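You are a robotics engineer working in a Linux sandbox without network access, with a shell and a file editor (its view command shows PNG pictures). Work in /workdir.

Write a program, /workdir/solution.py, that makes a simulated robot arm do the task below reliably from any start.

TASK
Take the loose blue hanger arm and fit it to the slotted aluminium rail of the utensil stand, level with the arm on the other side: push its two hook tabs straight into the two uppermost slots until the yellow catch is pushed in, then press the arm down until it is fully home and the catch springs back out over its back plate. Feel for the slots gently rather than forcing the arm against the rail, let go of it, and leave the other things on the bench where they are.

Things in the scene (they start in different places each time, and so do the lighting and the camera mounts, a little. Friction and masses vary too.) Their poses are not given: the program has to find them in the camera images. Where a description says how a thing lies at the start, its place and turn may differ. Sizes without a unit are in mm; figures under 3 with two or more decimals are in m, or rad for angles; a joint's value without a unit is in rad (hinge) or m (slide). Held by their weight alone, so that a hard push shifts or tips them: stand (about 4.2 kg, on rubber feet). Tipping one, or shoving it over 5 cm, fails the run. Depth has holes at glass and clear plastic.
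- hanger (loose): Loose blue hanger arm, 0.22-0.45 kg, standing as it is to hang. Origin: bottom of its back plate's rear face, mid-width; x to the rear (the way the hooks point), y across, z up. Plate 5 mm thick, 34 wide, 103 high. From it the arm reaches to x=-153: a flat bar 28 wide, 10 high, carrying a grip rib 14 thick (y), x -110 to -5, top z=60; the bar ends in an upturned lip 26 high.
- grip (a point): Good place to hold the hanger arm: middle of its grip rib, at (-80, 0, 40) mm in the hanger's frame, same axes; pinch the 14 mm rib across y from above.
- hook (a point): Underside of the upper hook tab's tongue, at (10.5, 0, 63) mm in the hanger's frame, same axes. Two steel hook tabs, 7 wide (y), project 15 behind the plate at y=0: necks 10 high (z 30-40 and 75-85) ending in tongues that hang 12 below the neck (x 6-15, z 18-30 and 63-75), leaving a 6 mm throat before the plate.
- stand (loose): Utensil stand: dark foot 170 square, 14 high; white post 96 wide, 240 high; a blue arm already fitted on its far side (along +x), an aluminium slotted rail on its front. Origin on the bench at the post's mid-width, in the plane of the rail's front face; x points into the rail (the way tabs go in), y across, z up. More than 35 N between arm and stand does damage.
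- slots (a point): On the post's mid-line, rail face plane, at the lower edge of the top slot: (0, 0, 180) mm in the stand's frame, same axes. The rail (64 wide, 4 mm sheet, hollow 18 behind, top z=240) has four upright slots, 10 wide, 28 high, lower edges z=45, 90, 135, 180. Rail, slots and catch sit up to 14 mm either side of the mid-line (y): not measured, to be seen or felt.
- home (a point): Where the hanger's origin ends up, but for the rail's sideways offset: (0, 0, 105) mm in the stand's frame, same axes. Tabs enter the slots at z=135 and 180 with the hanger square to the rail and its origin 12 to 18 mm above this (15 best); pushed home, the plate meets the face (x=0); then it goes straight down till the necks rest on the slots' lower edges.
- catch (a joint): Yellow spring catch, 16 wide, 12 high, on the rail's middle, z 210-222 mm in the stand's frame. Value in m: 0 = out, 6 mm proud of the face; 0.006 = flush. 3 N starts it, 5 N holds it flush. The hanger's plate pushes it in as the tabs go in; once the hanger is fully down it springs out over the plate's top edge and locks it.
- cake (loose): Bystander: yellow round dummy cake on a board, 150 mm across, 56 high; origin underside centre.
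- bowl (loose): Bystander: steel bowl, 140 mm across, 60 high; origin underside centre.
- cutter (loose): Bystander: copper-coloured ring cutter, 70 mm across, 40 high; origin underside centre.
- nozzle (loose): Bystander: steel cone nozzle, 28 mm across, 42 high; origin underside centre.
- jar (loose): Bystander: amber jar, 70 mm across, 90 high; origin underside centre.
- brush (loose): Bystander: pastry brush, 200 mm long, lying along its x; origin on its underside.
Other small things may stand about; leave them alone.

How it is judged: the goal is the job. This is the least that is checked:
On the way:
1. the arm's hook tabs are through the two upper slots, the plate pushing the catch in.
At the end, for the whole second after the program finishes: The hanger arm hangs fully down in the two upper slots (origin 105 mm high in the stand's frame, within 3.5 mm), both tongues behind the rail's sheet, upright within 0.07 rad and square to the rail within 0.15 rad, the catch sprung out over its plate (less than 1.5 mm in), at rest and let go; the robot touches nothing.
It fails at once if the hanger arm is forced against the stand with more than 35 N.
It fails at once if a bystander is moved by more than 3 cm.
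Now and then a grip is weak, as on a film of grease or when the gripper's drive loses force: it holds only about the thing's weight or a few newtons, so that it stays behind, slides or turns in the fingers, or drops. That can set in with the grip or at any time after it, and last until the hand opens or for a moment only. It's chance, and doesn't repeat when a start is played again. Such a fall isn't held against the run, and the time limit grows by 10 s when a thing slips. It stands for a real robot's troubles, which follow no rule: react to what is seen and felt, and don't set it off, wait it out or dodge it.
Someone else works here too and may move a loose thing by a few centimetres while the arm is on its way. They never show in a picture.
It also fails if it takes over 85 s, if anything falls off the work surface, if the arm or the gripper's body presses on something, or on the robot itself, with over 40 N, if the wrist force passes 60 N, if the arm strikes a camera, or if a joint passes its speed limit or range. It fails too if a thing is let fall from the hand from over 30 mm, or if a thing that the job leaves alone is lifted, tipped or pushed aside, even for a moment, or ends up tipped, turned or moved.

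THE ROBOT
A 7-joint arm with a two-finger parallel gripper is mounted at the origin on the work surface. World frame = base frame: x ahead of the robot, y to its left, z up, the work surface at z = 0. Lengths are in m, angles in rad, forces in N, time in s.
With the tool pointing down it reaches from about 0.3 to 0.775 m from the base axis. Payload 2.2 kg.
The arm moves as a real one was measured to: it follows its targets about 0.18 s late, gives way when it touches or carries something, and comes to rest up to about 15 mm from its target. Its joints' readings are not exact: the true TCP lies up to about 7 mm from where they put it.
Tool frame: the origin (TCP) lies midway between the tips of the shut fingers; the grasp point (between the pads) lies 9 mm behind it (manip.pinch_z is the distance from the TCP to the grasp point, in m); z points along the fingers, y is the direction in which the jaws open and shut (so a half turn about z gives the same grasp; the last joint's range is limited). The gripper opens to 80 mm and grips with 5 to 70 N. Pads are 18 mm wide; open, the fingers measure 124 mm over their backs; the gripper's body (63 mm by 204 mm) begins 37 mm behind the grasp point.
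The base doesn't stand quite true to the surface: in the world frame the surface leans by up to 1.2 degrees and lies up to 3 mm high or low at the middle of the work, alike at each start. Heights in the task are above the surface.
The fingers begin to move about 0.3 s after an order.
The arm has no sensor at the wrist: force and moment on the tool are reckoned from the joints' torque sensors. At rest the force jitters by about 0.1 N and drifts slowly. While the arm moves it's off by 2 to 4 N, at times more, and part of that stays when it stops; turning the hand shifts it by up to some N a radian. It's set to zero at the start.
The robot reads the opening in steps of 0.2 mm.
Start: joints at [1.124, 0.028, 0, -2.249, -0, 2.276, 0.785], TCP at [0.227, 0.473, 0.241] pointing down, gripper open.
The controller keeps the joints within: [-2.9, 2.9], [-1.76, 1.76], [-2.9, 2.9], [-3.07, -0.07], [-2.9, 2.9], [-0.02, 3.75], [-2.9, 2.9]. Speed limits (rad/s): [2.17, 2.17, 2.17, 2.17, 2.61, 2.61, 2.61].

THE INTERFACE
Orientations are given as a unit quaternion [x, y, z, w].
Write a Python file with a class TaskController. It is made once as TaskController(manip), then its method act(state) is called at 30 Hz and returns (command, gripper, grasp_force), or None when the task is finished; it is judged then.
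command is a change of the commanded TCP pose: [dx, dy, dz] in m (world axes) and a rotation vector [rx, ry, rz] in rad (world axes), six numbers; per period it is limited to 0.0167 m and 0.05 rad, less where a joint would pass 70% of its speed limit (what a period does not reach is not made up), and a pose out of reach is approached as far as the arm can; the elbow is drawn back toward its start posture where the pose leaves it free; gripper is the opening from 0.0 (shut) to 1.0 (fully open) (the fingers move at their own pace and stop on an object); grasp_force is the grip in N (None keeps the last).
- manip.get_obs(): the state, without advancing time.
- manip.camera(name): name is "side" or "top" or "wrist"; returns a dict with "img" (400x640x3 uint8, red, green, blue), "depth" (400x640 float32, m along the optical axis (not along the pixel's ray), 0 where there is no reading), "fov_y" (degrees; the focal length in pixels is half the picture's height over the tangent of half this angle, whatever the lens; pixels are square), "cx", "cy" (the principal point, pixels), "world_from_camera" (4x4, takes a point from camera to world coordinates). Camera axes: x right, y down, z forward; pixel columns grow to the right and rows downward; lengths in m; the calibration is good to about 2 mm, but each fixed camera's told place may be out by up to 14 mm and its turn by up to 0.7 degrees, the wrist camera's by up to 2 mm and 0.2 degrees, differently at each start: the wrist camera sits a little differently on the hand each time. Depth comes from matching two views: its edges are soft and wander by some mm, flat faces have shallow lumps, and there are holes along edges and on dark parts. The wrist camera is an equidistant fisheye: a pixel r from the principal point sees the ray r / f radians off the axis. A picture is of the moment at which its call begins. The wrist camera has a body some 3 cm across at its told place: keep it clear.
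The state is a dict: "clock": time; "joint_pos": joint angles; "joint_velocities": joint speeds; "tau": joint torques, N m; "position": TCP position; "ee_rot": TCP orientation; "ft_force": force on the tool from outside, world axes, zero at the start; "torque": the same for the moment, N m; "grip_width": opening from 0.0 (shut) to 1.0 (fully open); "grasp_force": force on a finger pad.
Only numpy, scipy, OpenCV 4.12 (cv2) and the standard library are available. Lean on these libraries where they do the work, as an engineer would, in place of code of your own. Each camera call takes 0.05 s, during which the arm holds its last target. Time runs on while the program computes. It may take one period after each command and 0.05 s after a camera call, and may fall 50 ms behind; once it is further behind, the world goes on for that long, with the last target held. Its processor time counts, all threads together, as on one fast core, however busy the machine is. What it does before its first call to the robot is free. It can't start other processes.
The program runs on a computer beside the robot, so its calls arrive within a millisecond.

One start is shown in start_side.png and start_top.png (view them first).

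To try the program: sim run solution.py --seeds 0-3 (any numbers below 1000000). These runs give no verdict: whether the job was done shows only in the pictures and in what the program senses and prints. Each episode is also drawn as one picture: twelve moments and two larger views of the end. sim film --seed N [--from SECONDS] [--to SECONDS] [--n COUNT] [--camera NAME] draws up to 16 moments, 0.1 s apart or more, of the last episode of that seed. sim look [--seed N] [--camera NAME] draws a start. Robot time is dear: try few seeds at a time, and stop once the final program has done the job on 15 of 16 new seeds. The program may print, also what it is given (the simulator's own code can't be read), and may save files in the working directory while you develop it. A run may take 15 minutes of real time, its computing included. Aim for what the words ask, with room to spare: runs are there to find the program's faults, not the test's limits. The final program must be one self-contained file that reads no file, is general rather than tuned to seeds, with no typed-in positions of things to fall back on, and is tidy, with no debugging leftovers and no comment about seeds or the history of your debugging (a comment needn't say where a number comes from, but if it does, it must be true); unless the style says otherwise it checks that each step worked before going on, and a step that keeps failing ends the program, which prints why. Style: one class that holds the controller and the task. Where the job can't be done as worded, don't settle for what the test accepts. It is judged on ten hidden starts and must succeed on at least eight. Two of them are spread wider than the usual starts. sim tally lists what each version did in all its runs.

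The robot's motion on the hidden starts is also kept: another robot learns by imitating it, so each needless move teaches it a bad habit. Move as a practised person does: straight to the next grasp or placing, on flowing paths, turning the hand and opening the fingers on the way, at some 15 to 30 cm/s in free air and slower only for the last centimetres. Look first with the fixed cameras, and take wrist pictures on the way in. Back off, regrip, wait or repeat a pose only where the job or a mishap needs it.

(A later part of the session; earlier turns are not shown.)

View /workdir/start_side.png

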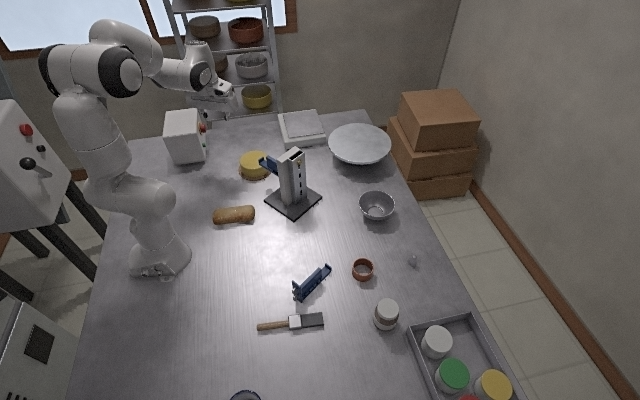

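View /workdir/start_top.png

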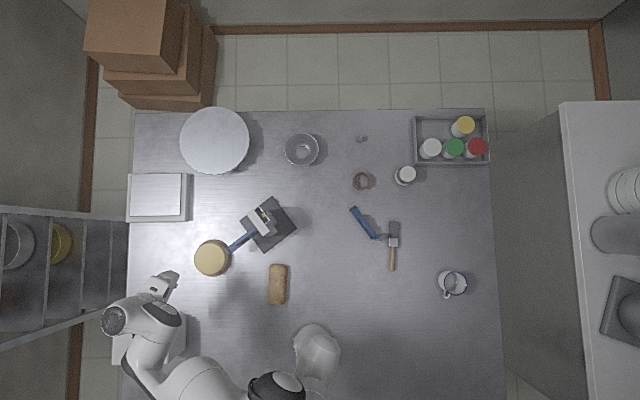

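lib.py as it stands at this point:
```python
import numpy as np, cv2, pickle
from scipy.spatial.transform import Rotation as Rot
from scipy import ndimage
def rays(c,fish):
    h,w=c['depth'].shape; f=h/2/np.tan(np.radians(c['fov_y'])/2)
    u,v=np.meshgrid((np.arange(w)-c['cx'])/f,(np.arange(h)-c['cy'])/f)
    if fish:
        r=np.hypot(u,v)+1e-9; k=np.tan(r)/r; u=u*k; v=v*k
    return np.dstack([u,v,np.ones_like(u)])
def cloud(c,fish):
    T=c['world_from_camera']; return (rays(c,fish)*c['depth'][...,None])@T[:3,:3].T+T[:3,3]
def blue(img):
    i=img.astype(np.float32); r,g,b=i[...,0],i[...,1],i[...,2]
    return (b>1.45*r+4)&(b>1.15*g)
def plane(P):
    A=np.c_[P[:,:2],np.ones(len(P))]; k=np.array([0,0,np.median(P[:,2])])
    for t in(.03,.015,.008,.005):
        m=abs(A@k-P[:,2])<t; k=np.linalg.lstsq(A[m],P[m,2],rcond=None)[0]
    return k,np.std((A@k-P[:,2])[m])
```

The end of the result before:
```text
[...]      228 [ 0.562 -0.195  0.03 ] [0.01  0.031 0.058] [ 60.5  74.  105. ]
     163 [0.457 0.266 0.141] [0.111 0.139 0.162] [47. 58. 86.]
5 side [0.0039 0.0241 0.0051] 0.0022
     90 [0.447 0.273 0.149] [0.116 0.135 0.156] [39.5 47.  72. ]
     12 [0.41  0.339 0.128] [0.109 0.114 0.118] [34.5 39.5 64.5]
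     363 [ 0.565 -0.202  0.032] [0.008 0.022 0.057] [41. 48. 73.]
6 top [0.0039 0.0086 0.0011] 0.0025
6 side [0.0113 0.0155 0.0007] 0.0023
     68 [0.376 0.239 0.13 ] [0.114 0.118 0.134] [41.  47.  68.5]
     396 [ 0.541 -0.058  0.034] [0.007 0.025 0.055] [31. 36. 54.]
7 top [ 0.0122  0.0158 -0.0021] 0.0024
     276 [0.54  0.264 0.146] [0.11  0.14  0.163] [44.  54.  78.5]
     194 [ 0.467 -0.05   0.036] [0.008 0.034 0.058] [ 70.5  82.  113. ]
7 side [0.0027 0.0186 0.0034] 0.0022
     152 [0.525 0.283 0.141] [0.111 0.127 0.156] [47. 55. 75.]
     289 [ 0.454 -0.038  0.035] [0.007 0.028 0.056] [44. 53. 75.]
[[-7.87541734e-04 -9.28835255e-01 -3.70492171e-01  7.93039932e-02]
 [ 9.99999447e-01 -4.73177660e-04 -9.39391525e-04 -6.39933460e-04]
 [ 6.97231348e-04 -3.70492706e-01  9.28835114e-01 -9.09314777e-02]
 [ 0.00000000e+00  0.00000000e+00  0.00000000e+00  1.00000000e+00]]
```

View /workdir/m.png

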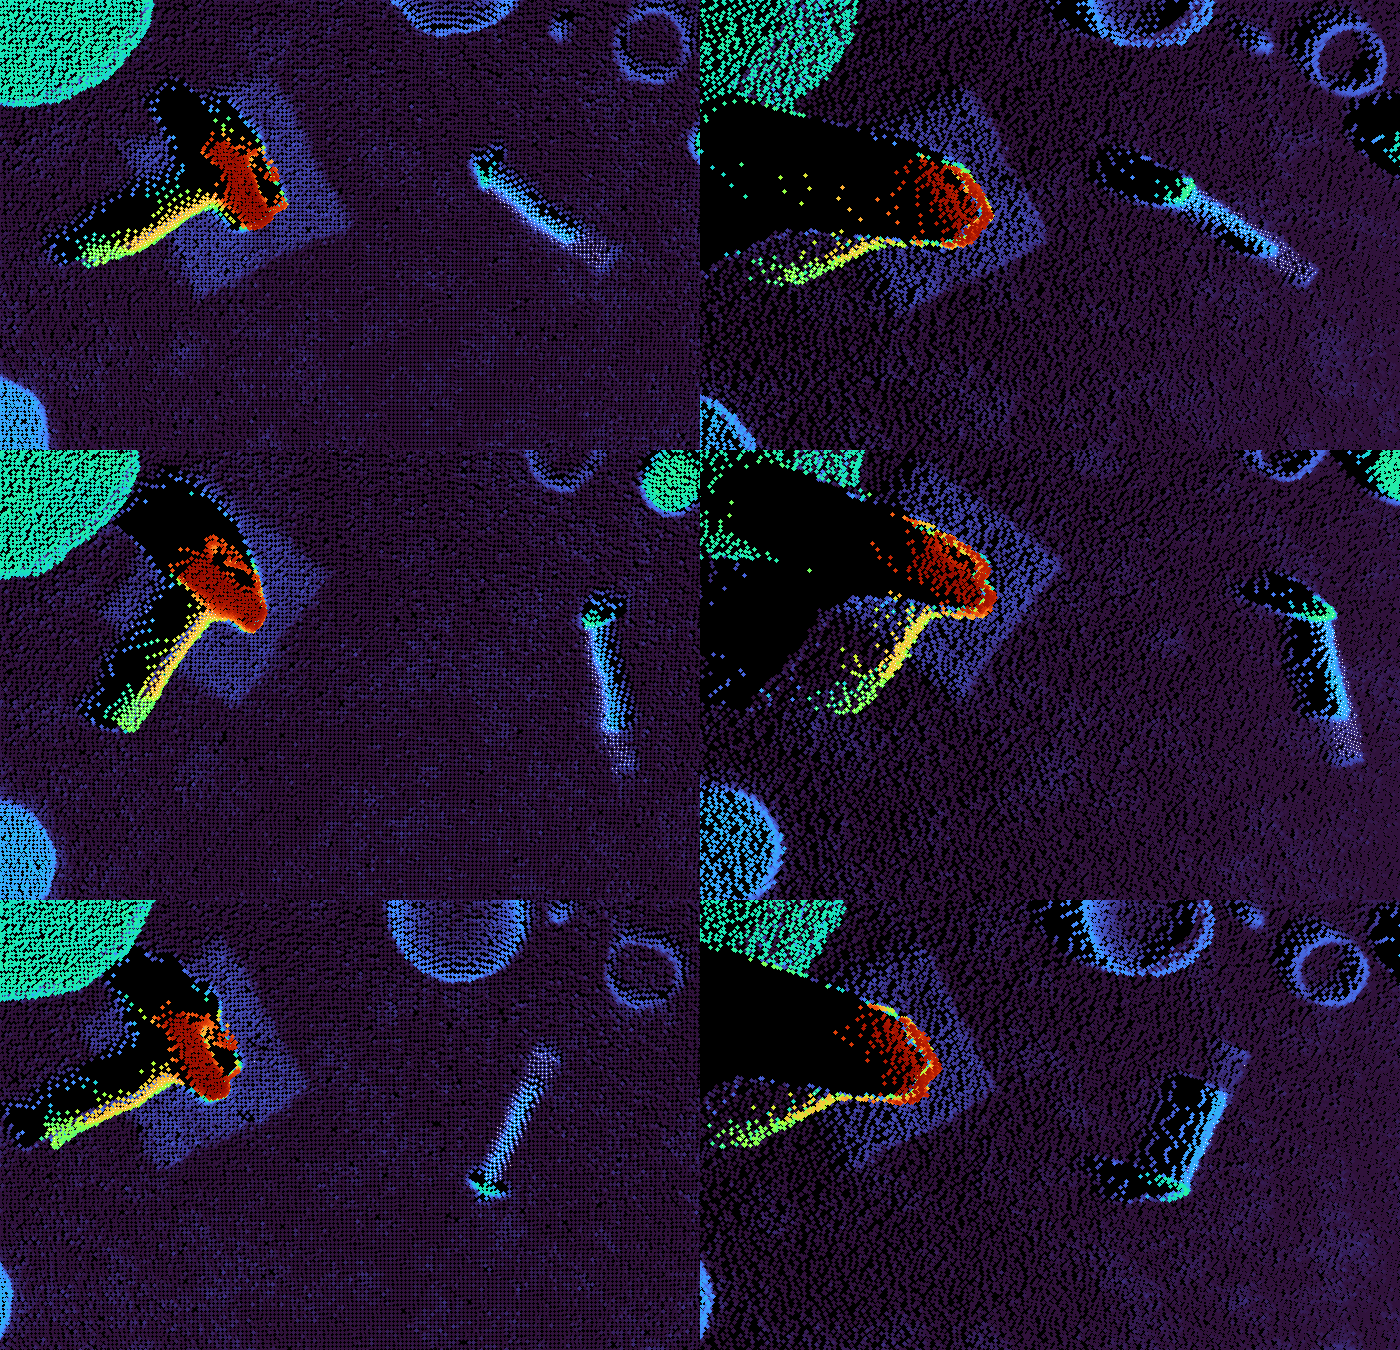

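```bash
cd /workdir; cat > explore.py <<'E'
import numpy as np, cv2, pickle, hashlib
from scipy.spatial.transform import Rotation as Rot
from scipy import ndimage
def rays(c,fish):
    h,w=c['depth'].shape; f=h/2/np.tan(np.radians(c['fov_y'])/2)
    u,v=np.meshgrid((np.arange(w)-c['cx'])/f,(np.arange(h)-c['cy'])/f)
    if fish:
        r=np.hypot(u,v)+1e-9; k=np.tan(r)/r; u=u*k; v=v*k
    return np.dstack([u,v,np.ones_like(u)])
def cloud(c,fish):
    T=c['world_from_camera']; return (rays(c,fish)*c['depth'][...,None])@T[:3,:3].T+T[:3,3]
def plane(P):
    A=np.c_[P[:,:2],np.ones(len(P))]; k=np.array([0,0,np.median(P[:,2])])
    for t in(.03,.015,.008,.005):
        m=abs(A@k-P[:,2])<t; k=np.linalg.lstsq(A[m],P[m,2],rcond=None)[0]
    return k
def seg(c,fish):
    P=cloud(c,fish);ws=(c['depth']>0)&(P[...,0]>.25)&(P[...,0]<.85)&(abs(P[...,1])<.42)
    tb=ws&(abs(P[...,2])<.04);k=plane(P[tb][::7]);h=P[...,2]-(P[...,:2]@k[:2]+k[2])
    i=c['img']/np.median(c['img'][tb],0)
    b=ws&(i[...,2]>1.25*i[...,0])&(i[...,2]>1.1*i[...,1])
    return P,h,b,ws,k
def big(m):
    L,N=ndimage.label(ndimage.binary_dilation(m,iterations=2));return m&(L==np.argmax(np.bincount(L[m])))
def hanger(P,h,b,k):
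    m=big(b&(h<.09));Q=P[m][:,:2];hh=h[m];c=Q.mean(0);a=np.linalg.svd(Q-c,full_matrices=False)[2][0]
    if np.dot((Q-c)@a,hh)<0:a=-a
    n=np.array([-a[1],a[0]]);s=(Q-c)@a
    top=(hh>.045)&(hh<.065)
    o=c+a*(np.percentile(s,.5)+.153)+n*np.median((Q[top]-c)@n)
    return np.r_[o,o@k[:2]+k[2]],np.arctan2(a[1],a[0])
def wrap(a,c=0): return (a-c+np.pi)%(2*np.pi)-np.pi+c
def rot(p): return Rot.from_rotvec([p[3],p[4],0])*Rot.from_euler('xz',[np.pi,p[5]])
class TaskController:
    def __init__(s,m):
        s.m=m;s.g=s.run();s.log=[];s.pics=[];s.moves=[];s.ref=None;s.hist=[];s.gain=0;s.bias=np.zeros(6)
    def pic(s,n,tag=''):
        st=s.m.get_obs();c=s.m.camera(n);c['st']=st;c['name']=n;c['tag']=tag;s.pics.append(c);return c
    def go(s,p,T):
        s.moves.append([0,int(T*30),p-s.goal]);s.goal=p.copy()
    def wait(s,T,every=0,tag=''):
        for i in range(int(T*30)):
            if every and i%every==every-1:s.pic('wrist',tag)
            yield
    def run(s):
        P,h,b,ws,k=seg(s.pic('top'),False);s.pic('side');s.pic('wrist')
        ho,hy=hanger(P,h,b,k)
        arm=P[big(b&(h>.1))].mean(0);post=P[big(ws&(h>.225)&(h<.25)&(np.linalg.norm(P-arm,axis=2)<.2))].mean(0)
        a=(arm-post)[:2];a/=np.linalg.norm(a);sy=np.arctan2(a[1],a[0]);so=post[:2]-a*.03;so=np.r_[so,.018*so[1]]
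        tilt=[.018,-.002]
        def tcp(o,y,loc): return np.r_[o+Rot.from_euler('z',y).apply(loc),tilt,wrap(y+np.pi,.785+np.arctan2(o[1],o[0]))]
        print(ho,hy,so,sy)
        s.go(s.goal+[0,0,.08,0,0,0],1)
        s.go(tcp(ho,hy,[-.08,0,.32]),3.5);yield from s.wait(2.5,10,'way')
        s.go(tcp(ho,hy,[-.08,0,.15]),1.2);yield from s.wait(1.6,10,'way')
        P,h,b,ws,k=seg(s.pic('wrist','hover'),True);ho,hy=hanger(P,h,b,k);print(ho,hy,k)
        s.gain=.06
        s.go(tcp(ho,hy,[-.08,0,.15]),.6);s.go(tcp(ho,hy,[-.08,0,.031]),1.3);yield from s.wait(2,12,'desc')
        s.grip=0;yield from s.wait(1.3);s.pic('wrist','grasped')
        s.go(s.goal+[0,0,.2,0,0,0],1.4);yield from s.wait(1,10,'lift')
        s.go(tcp(so,sy,[-.15,0,.24]),2.5);yield from s.wait(2.6,10,'carry')
        s.go(tcp(so,sy,[-.135,0,.151]),1.2);yield from s.wait(2,12,'pre');s.pic('side');s.pic('top')
        s.gain=0
        for ax in range(3):
            for d in(.006,-.012,.006):
                s.go(s.goal+d*np.eye(6)[ax],.8);yield from s.wait(1.1)
        hsh=hashlib.md5(s.pics[0]['world_from_camera'].tobytes()).hexdigest()[:6]
        pickle.dump(dict(log=s.log,pics=s.pics,h=(ho,hy),s=(so,sy)),open(f'/workdir/data/e_{hsh}.pkl','wb'))
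    def act(s,st):
        if s.ref is None:
            R=Rot.from_quat(st['ee_rot']).as_matrix();s.ref=np.r_[st['position'],0,0,np.arctan2(R[1,0],R[0,0])];s.goal=s.ref.copy();s.grip=1;s.hist=[s.ref.copy()]*6
        try: next(s.g)
        except StopIteration: return None
        old=s.ref.copy();f=lambda u:u**3*(10-15*u+6*u*u)
        for m in s.moves:
            s.ref=s.ref+m[2]*(f((m[0]+1)/m[1])-f(m[0]/m[1]));m[0]+=1
        s.moves=[m for m in s.moves if m[0]<m[1]]
        s.hist.append(s.ref.copy());l=s.hist[-7]
        e=np.r_[l[:3]-st['position'],(rot(l)*Rot.from_quat(st['ee_rot']).inv()).as_rotvec()]
        db=s.gain*e*(np.linalg.norm(l[:3]-s.ref[:3])<.012);s.bias=s.bias+db
        s.log.append(dict(st,ref=s.ref.copy(),bias=s.bias,e=e))
        return np.r_[s.ref[:3]-old[:3],(rot(s.ref)*rot(old).inv()).as_rotvec()]+db,s.grip,60
E
time sim run explore.py --seeds 2-3; ls data pics
```

```text
seed 2: stopped at 24.80 s: the program stopped with an error, or used up its computing time (24.8 s)
  peaks (forces smoothed over 0.04 s; joint_speed as a share of its limit): {'wrist_N': 5.81, 'joint_speed': 0.26}; upsets: ['hanger was moved 19 mm at 4.1 s']
  printed:
    Traceback (most recent call last):
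      File "/workdir/explore.py", line 72, in act
        try: next(s.g)
             ~~~~^^^^^
      File "/workdir/explore.py", line 68, in run
        pickle.dump(dict(log=s.log,pics=s.pics,h=(ho,hy),s=(so,sy)),open(f'/workdir/data/e_{hsh}.pkl','wb'))
        ~~~~~~~~~~~^^^^^^^^^^^^^^^^^^^^^^^^^^^^^^^^^^^^^^^^^^^^^^^^^^^^^^^^^^^^^^^^^^^^^^^^^^^^^^^^^^^^^^^^^
    OSError: [Errno 27] File too large
    [ 0.49011261 -0.0844024   0.00508224] 2.7011237211237793 [0.6319467  0.1737415  0.00312735] 2.057068874253863
    [ 0.4961972  -0.09912877  0.00119146] 2.7019670723972458 [ 0.01205465 -0.00083564 -0.00487286]
seed 3: stopped at 24.80 s: the program stopped with an error, or used up its computing time (24.8 s)
  peaks (forces smoothed over 0.04 s; joint_speed as a share of its limit): {'wrist_N': 5.97, 'joint_speed': 0.38}; upsets: ['hanger was moved 25 mm at 3.6 s']
  printed:
    Traceback (most recent call last):
      File "/workdir/explore.py", line 72, in act
        try: next(s.g)
             ~~~~^^^^^
      File "/workdir/explore.py", line 68, in run
        pickle.dump(dict(log=s.log,pics=s.pics,h=(ho,hy),s=(so,sy)),open(f'/workdir/data/e_{hsh}.pkl','wb'))
        ~~~~~~~~~~~^^^^^^^^^^^^^^^^^^^^^^^^^^^^^^^^^^^^^^^^^^^^^^^^^^^^^^^^^^^^^^^^^^^^^^^^^^^^^^^^^^^^^^^^^
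    OSError: [Errno 27] File too large
    [ 0.42132405 -0.11625325  0.00457387] -2.9254279379779113 [0.57744011 0.23495903 0.00422926] 2.3525999060389737
    [ 0.41270475 -0.09289652  0.0020667 ] -2.909415492188635 [ 0.01112451  0.00343017 -0.00220579]
seed 2 drawn, picture: /workdir/pics/film_10_2.png
seed 3 drawn, picture: /workdir/pics/film_10_3.png
2 run
data:
e_177e00.pkl
e_f4656d.pkl
start0.pkl
start1.pkl
start2.pkl
start3.pkl
start4.pkl
start5.pkl
start6.pkl
start7.pkl

pics:
film_10_2.png
film_10_3.png

real	0m41.041s
user	0m0.021s
sys	0m0.004s
```

```bash
cd /workdir; ls -la data; python3 - <<'E'
import pickle
for h in('177e00','f4656d'):
    u=pickle._Unpickler(open(f'data/e_{h}.pkl','rb'))
    try:u.load()
    except Exception as e:print(repr(e))
    M=list(u.memo.values())
    log=[m for m in M if isinstance(m,dict) and 'bias' in m];pics=[m for m in M if isinstance(m,dict) and 'tag' in m]
    print(len(log),[p['tag'] for p in pics]);pickle.dump(dict(log=log,pics=pics),open(f'data/r_{h}.pkl','wb'))
E
```

View /workdir/pics/film_10_2.png

```text
total 173096
drwxr-xr-x 2 agent agent     4096 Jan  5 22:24 .
drwxr-xr-x 4 agent agent     4096 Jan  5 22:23 ..
-rw-r--r-- 1 agent agent 67108864 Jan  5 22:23 e_177e00.pkl
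-rw-r--r-- 1 agent agent 67108864 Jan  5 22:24 e_f4656d.pkl
-rw-r--r-- 1 agent agent  5377774 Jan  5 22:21 start0.pkl
-rw-r--r-- 1 agent agent  5377774 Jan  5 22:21 start1.pkl
-rw-r--r-- 1 agent agent  5377774 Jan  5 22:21 start2.pkl
-rw-r--r-- 1 agent agent  5377774 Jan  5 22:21 start3.pkl
-rw-r--r-- 1 agent agent  5377774 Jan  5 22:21 start4.pkl
-rw-r--r-- 1 agent agent  5377774 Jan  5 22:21 start5.pkl
-rw-r--r-- 1 agent agent  5377774 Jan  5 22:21 start6.pkl
-rw-r--r-- 1 agent agent  5377774 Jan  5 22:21 start7.pkl
EOFError()
687 ['', '', '', 'way', 'way', 'way', 'way', 'way', 'way', 'way', 'way', 'way', 'way', 'way', 'hover', 'desc', 'desc', 'desc', 'desc', 'desc', 'grasped', 'lift', 'lift', 'lift', 'carry', 'carry', 'carry', 'carry', 'carry', 'carry', 'carry', 'pre', 'pre', 'pre', 'pre', 'pre', '']
EOFError()
687 ['', '', '', 'way', 'way', 'way', 'way', 'way', 'way', 'way', 'way', 'way', 'way', 'way', 'hover', 'desc', 'desc', 'desc', 'desc', 'desc', 'grasped', 'lift', 'lift', 'lift', 'carry', 'carry', 'carry', 'carry', 'carry', 'carry', 'carry', 'pre', 'pre', 'pre', 'pre', 'pre', '']
```

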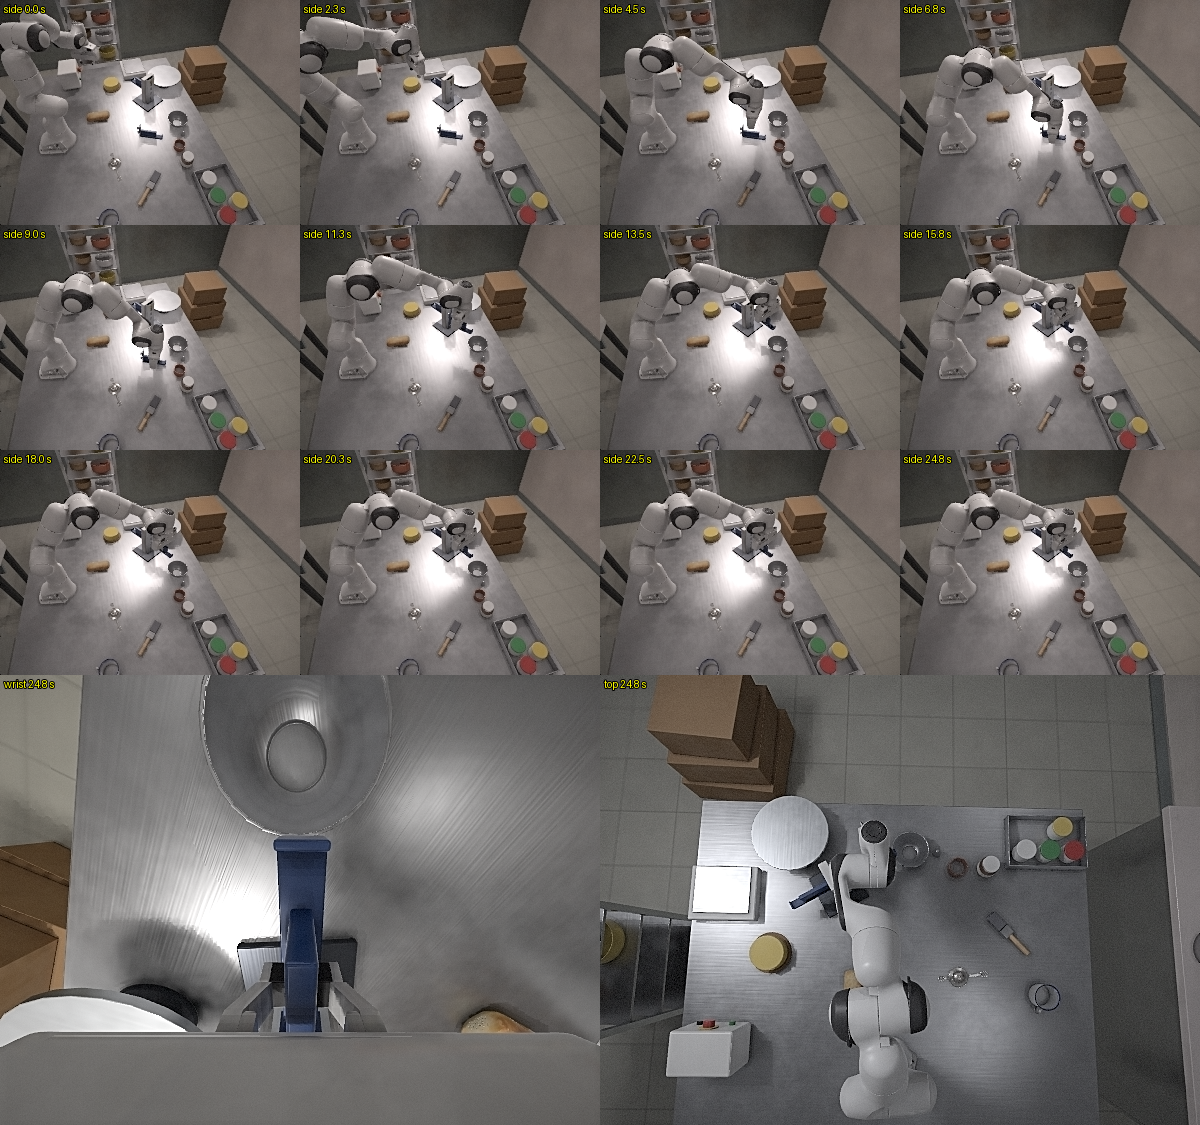

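```bash
cd /workdir; rm data/e_*; cat >> lib.py <<'E'
def plot(series,fn,W=1500,H=170):
    rows=[]
    for name,t,Y in series:
        Y=np.atleast_2d(np.asarray(Y,float).T);im=np.full((H,W,3),255,'u1');lo,hi=np.nanmin(Y),np.nanmax(Y);hi+=1e-9
        X=lambda a:(60+(a-t[0])/(t[-1]-t[0])*(W-70)); V=lambda a:H-10-(a-lo)/(hi-lo)*(H-20)
        for s in range(int(np.ceil(t[0])),int(t[-1])+1):
            cv2.line(im,(int(X(s)),0),(int(X(s)),H),(225,225,225));cv2.putText(im,str(s),(int(X(s)),H-2),0,.35,(0,0,0))
        st=10**np.floor(np.log10((hi-lo)/2));st*=(5 if (hi-lo)/st>15 else 2 if (hi-lo)/st>7 else 1)
        for v in np.arange(np.ceil(lo/st),hi/st)*st:
            cv2.line(im,(60,int(V(v))),(W,int(V(v))),(215,215,215) if v else (120,120,120));cv2.putText(im,f'{v:.4g}',(2,int(V(v))+4),0,.4,(0,0,0))
        for y,c in zip(Y,[(0,0,220),(0,160,0),(220,0,0),(0,150,200),(200,0,200),(160,160,0),(0,0,0)]):
            cv2.polylines(im,[np.c_[X(t),V(y)].astype('i4')],0,c,1,cv2.LINE_AA)
        cv2.putText(im,name,(70,14),0,.5,(0,0,0));im[-1]=0;rows.append(im)
    cv2.imwrite(fn,np.vstack(rows))
def sheet(ims,fn,n=4,s=.75):
    ims=[cv2.resize(i,None,fx=s,fy=s,interpolation=cv2.INTER_AREA) for i in ims];ims+=[ims[0]*0]*(-len(ims)%n)
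    cv2.imwrite(fn,np.vstack([np.hstack(ims[i:i+n]) for i in range(0,len(ims),n)]))
E
cat > a2.py <<'E'
from lib import *
for j,h in enumerate(('f4656d','177e00')):
    d=pickle.load(open(f'data/r_{h}.pkl','rb'));L={k:np.array([l[k] for l in d['log']]) for k in d['log'][0]};t=L['clock']
    ims=[]
    for i in [6,7,8,9,10,11,12,14,16,17,19,20,23,24,25,26,27,28,30,34]:
        p=d['pics'][i];im=p['img'][...,::-1].copy();cv2.putText(im,f"{i} {p['tag']} {p['st']['clock']:.1f}",(5,20),0,.7,(0,255,255),2);ims.append(im)
    sheet(ims,f'w{j}.png')
    plot([('pos',t,L['position']),('err mm',t,L['e'][:,:3]*1e3),('rot err mrad',t,L['e'][:,3:]*1e3),('bias',t,L['bias']*1e3),('F',t,L['ft_force']),('M',t,L['torque']),('grip',t,np.c_[L['grip_width']*80,L['grasp_force']])],f'p{j}.png')
print(np.diff(t)[:40].round(3))
E
python3 a2.py
```

View /workdir/w0.png

View /workdir/w1.png

View /workdir/p0.png

```text
[0.183 0.033 0.033 0.033 0.033 0.033 0.033 0.033 0.033 0.083 0.033 0.033
 0.033 0.033 0.033 0.033 0.033 0.033 0.033 0.083 0.033 0.033 0.033 0.033
 0.033 0.033 0.033 0.033 0.033 0.083 0.033 0.033 0.033 0.033 0.033 0.033
 0.033 0.033 0.033 0.083]
```

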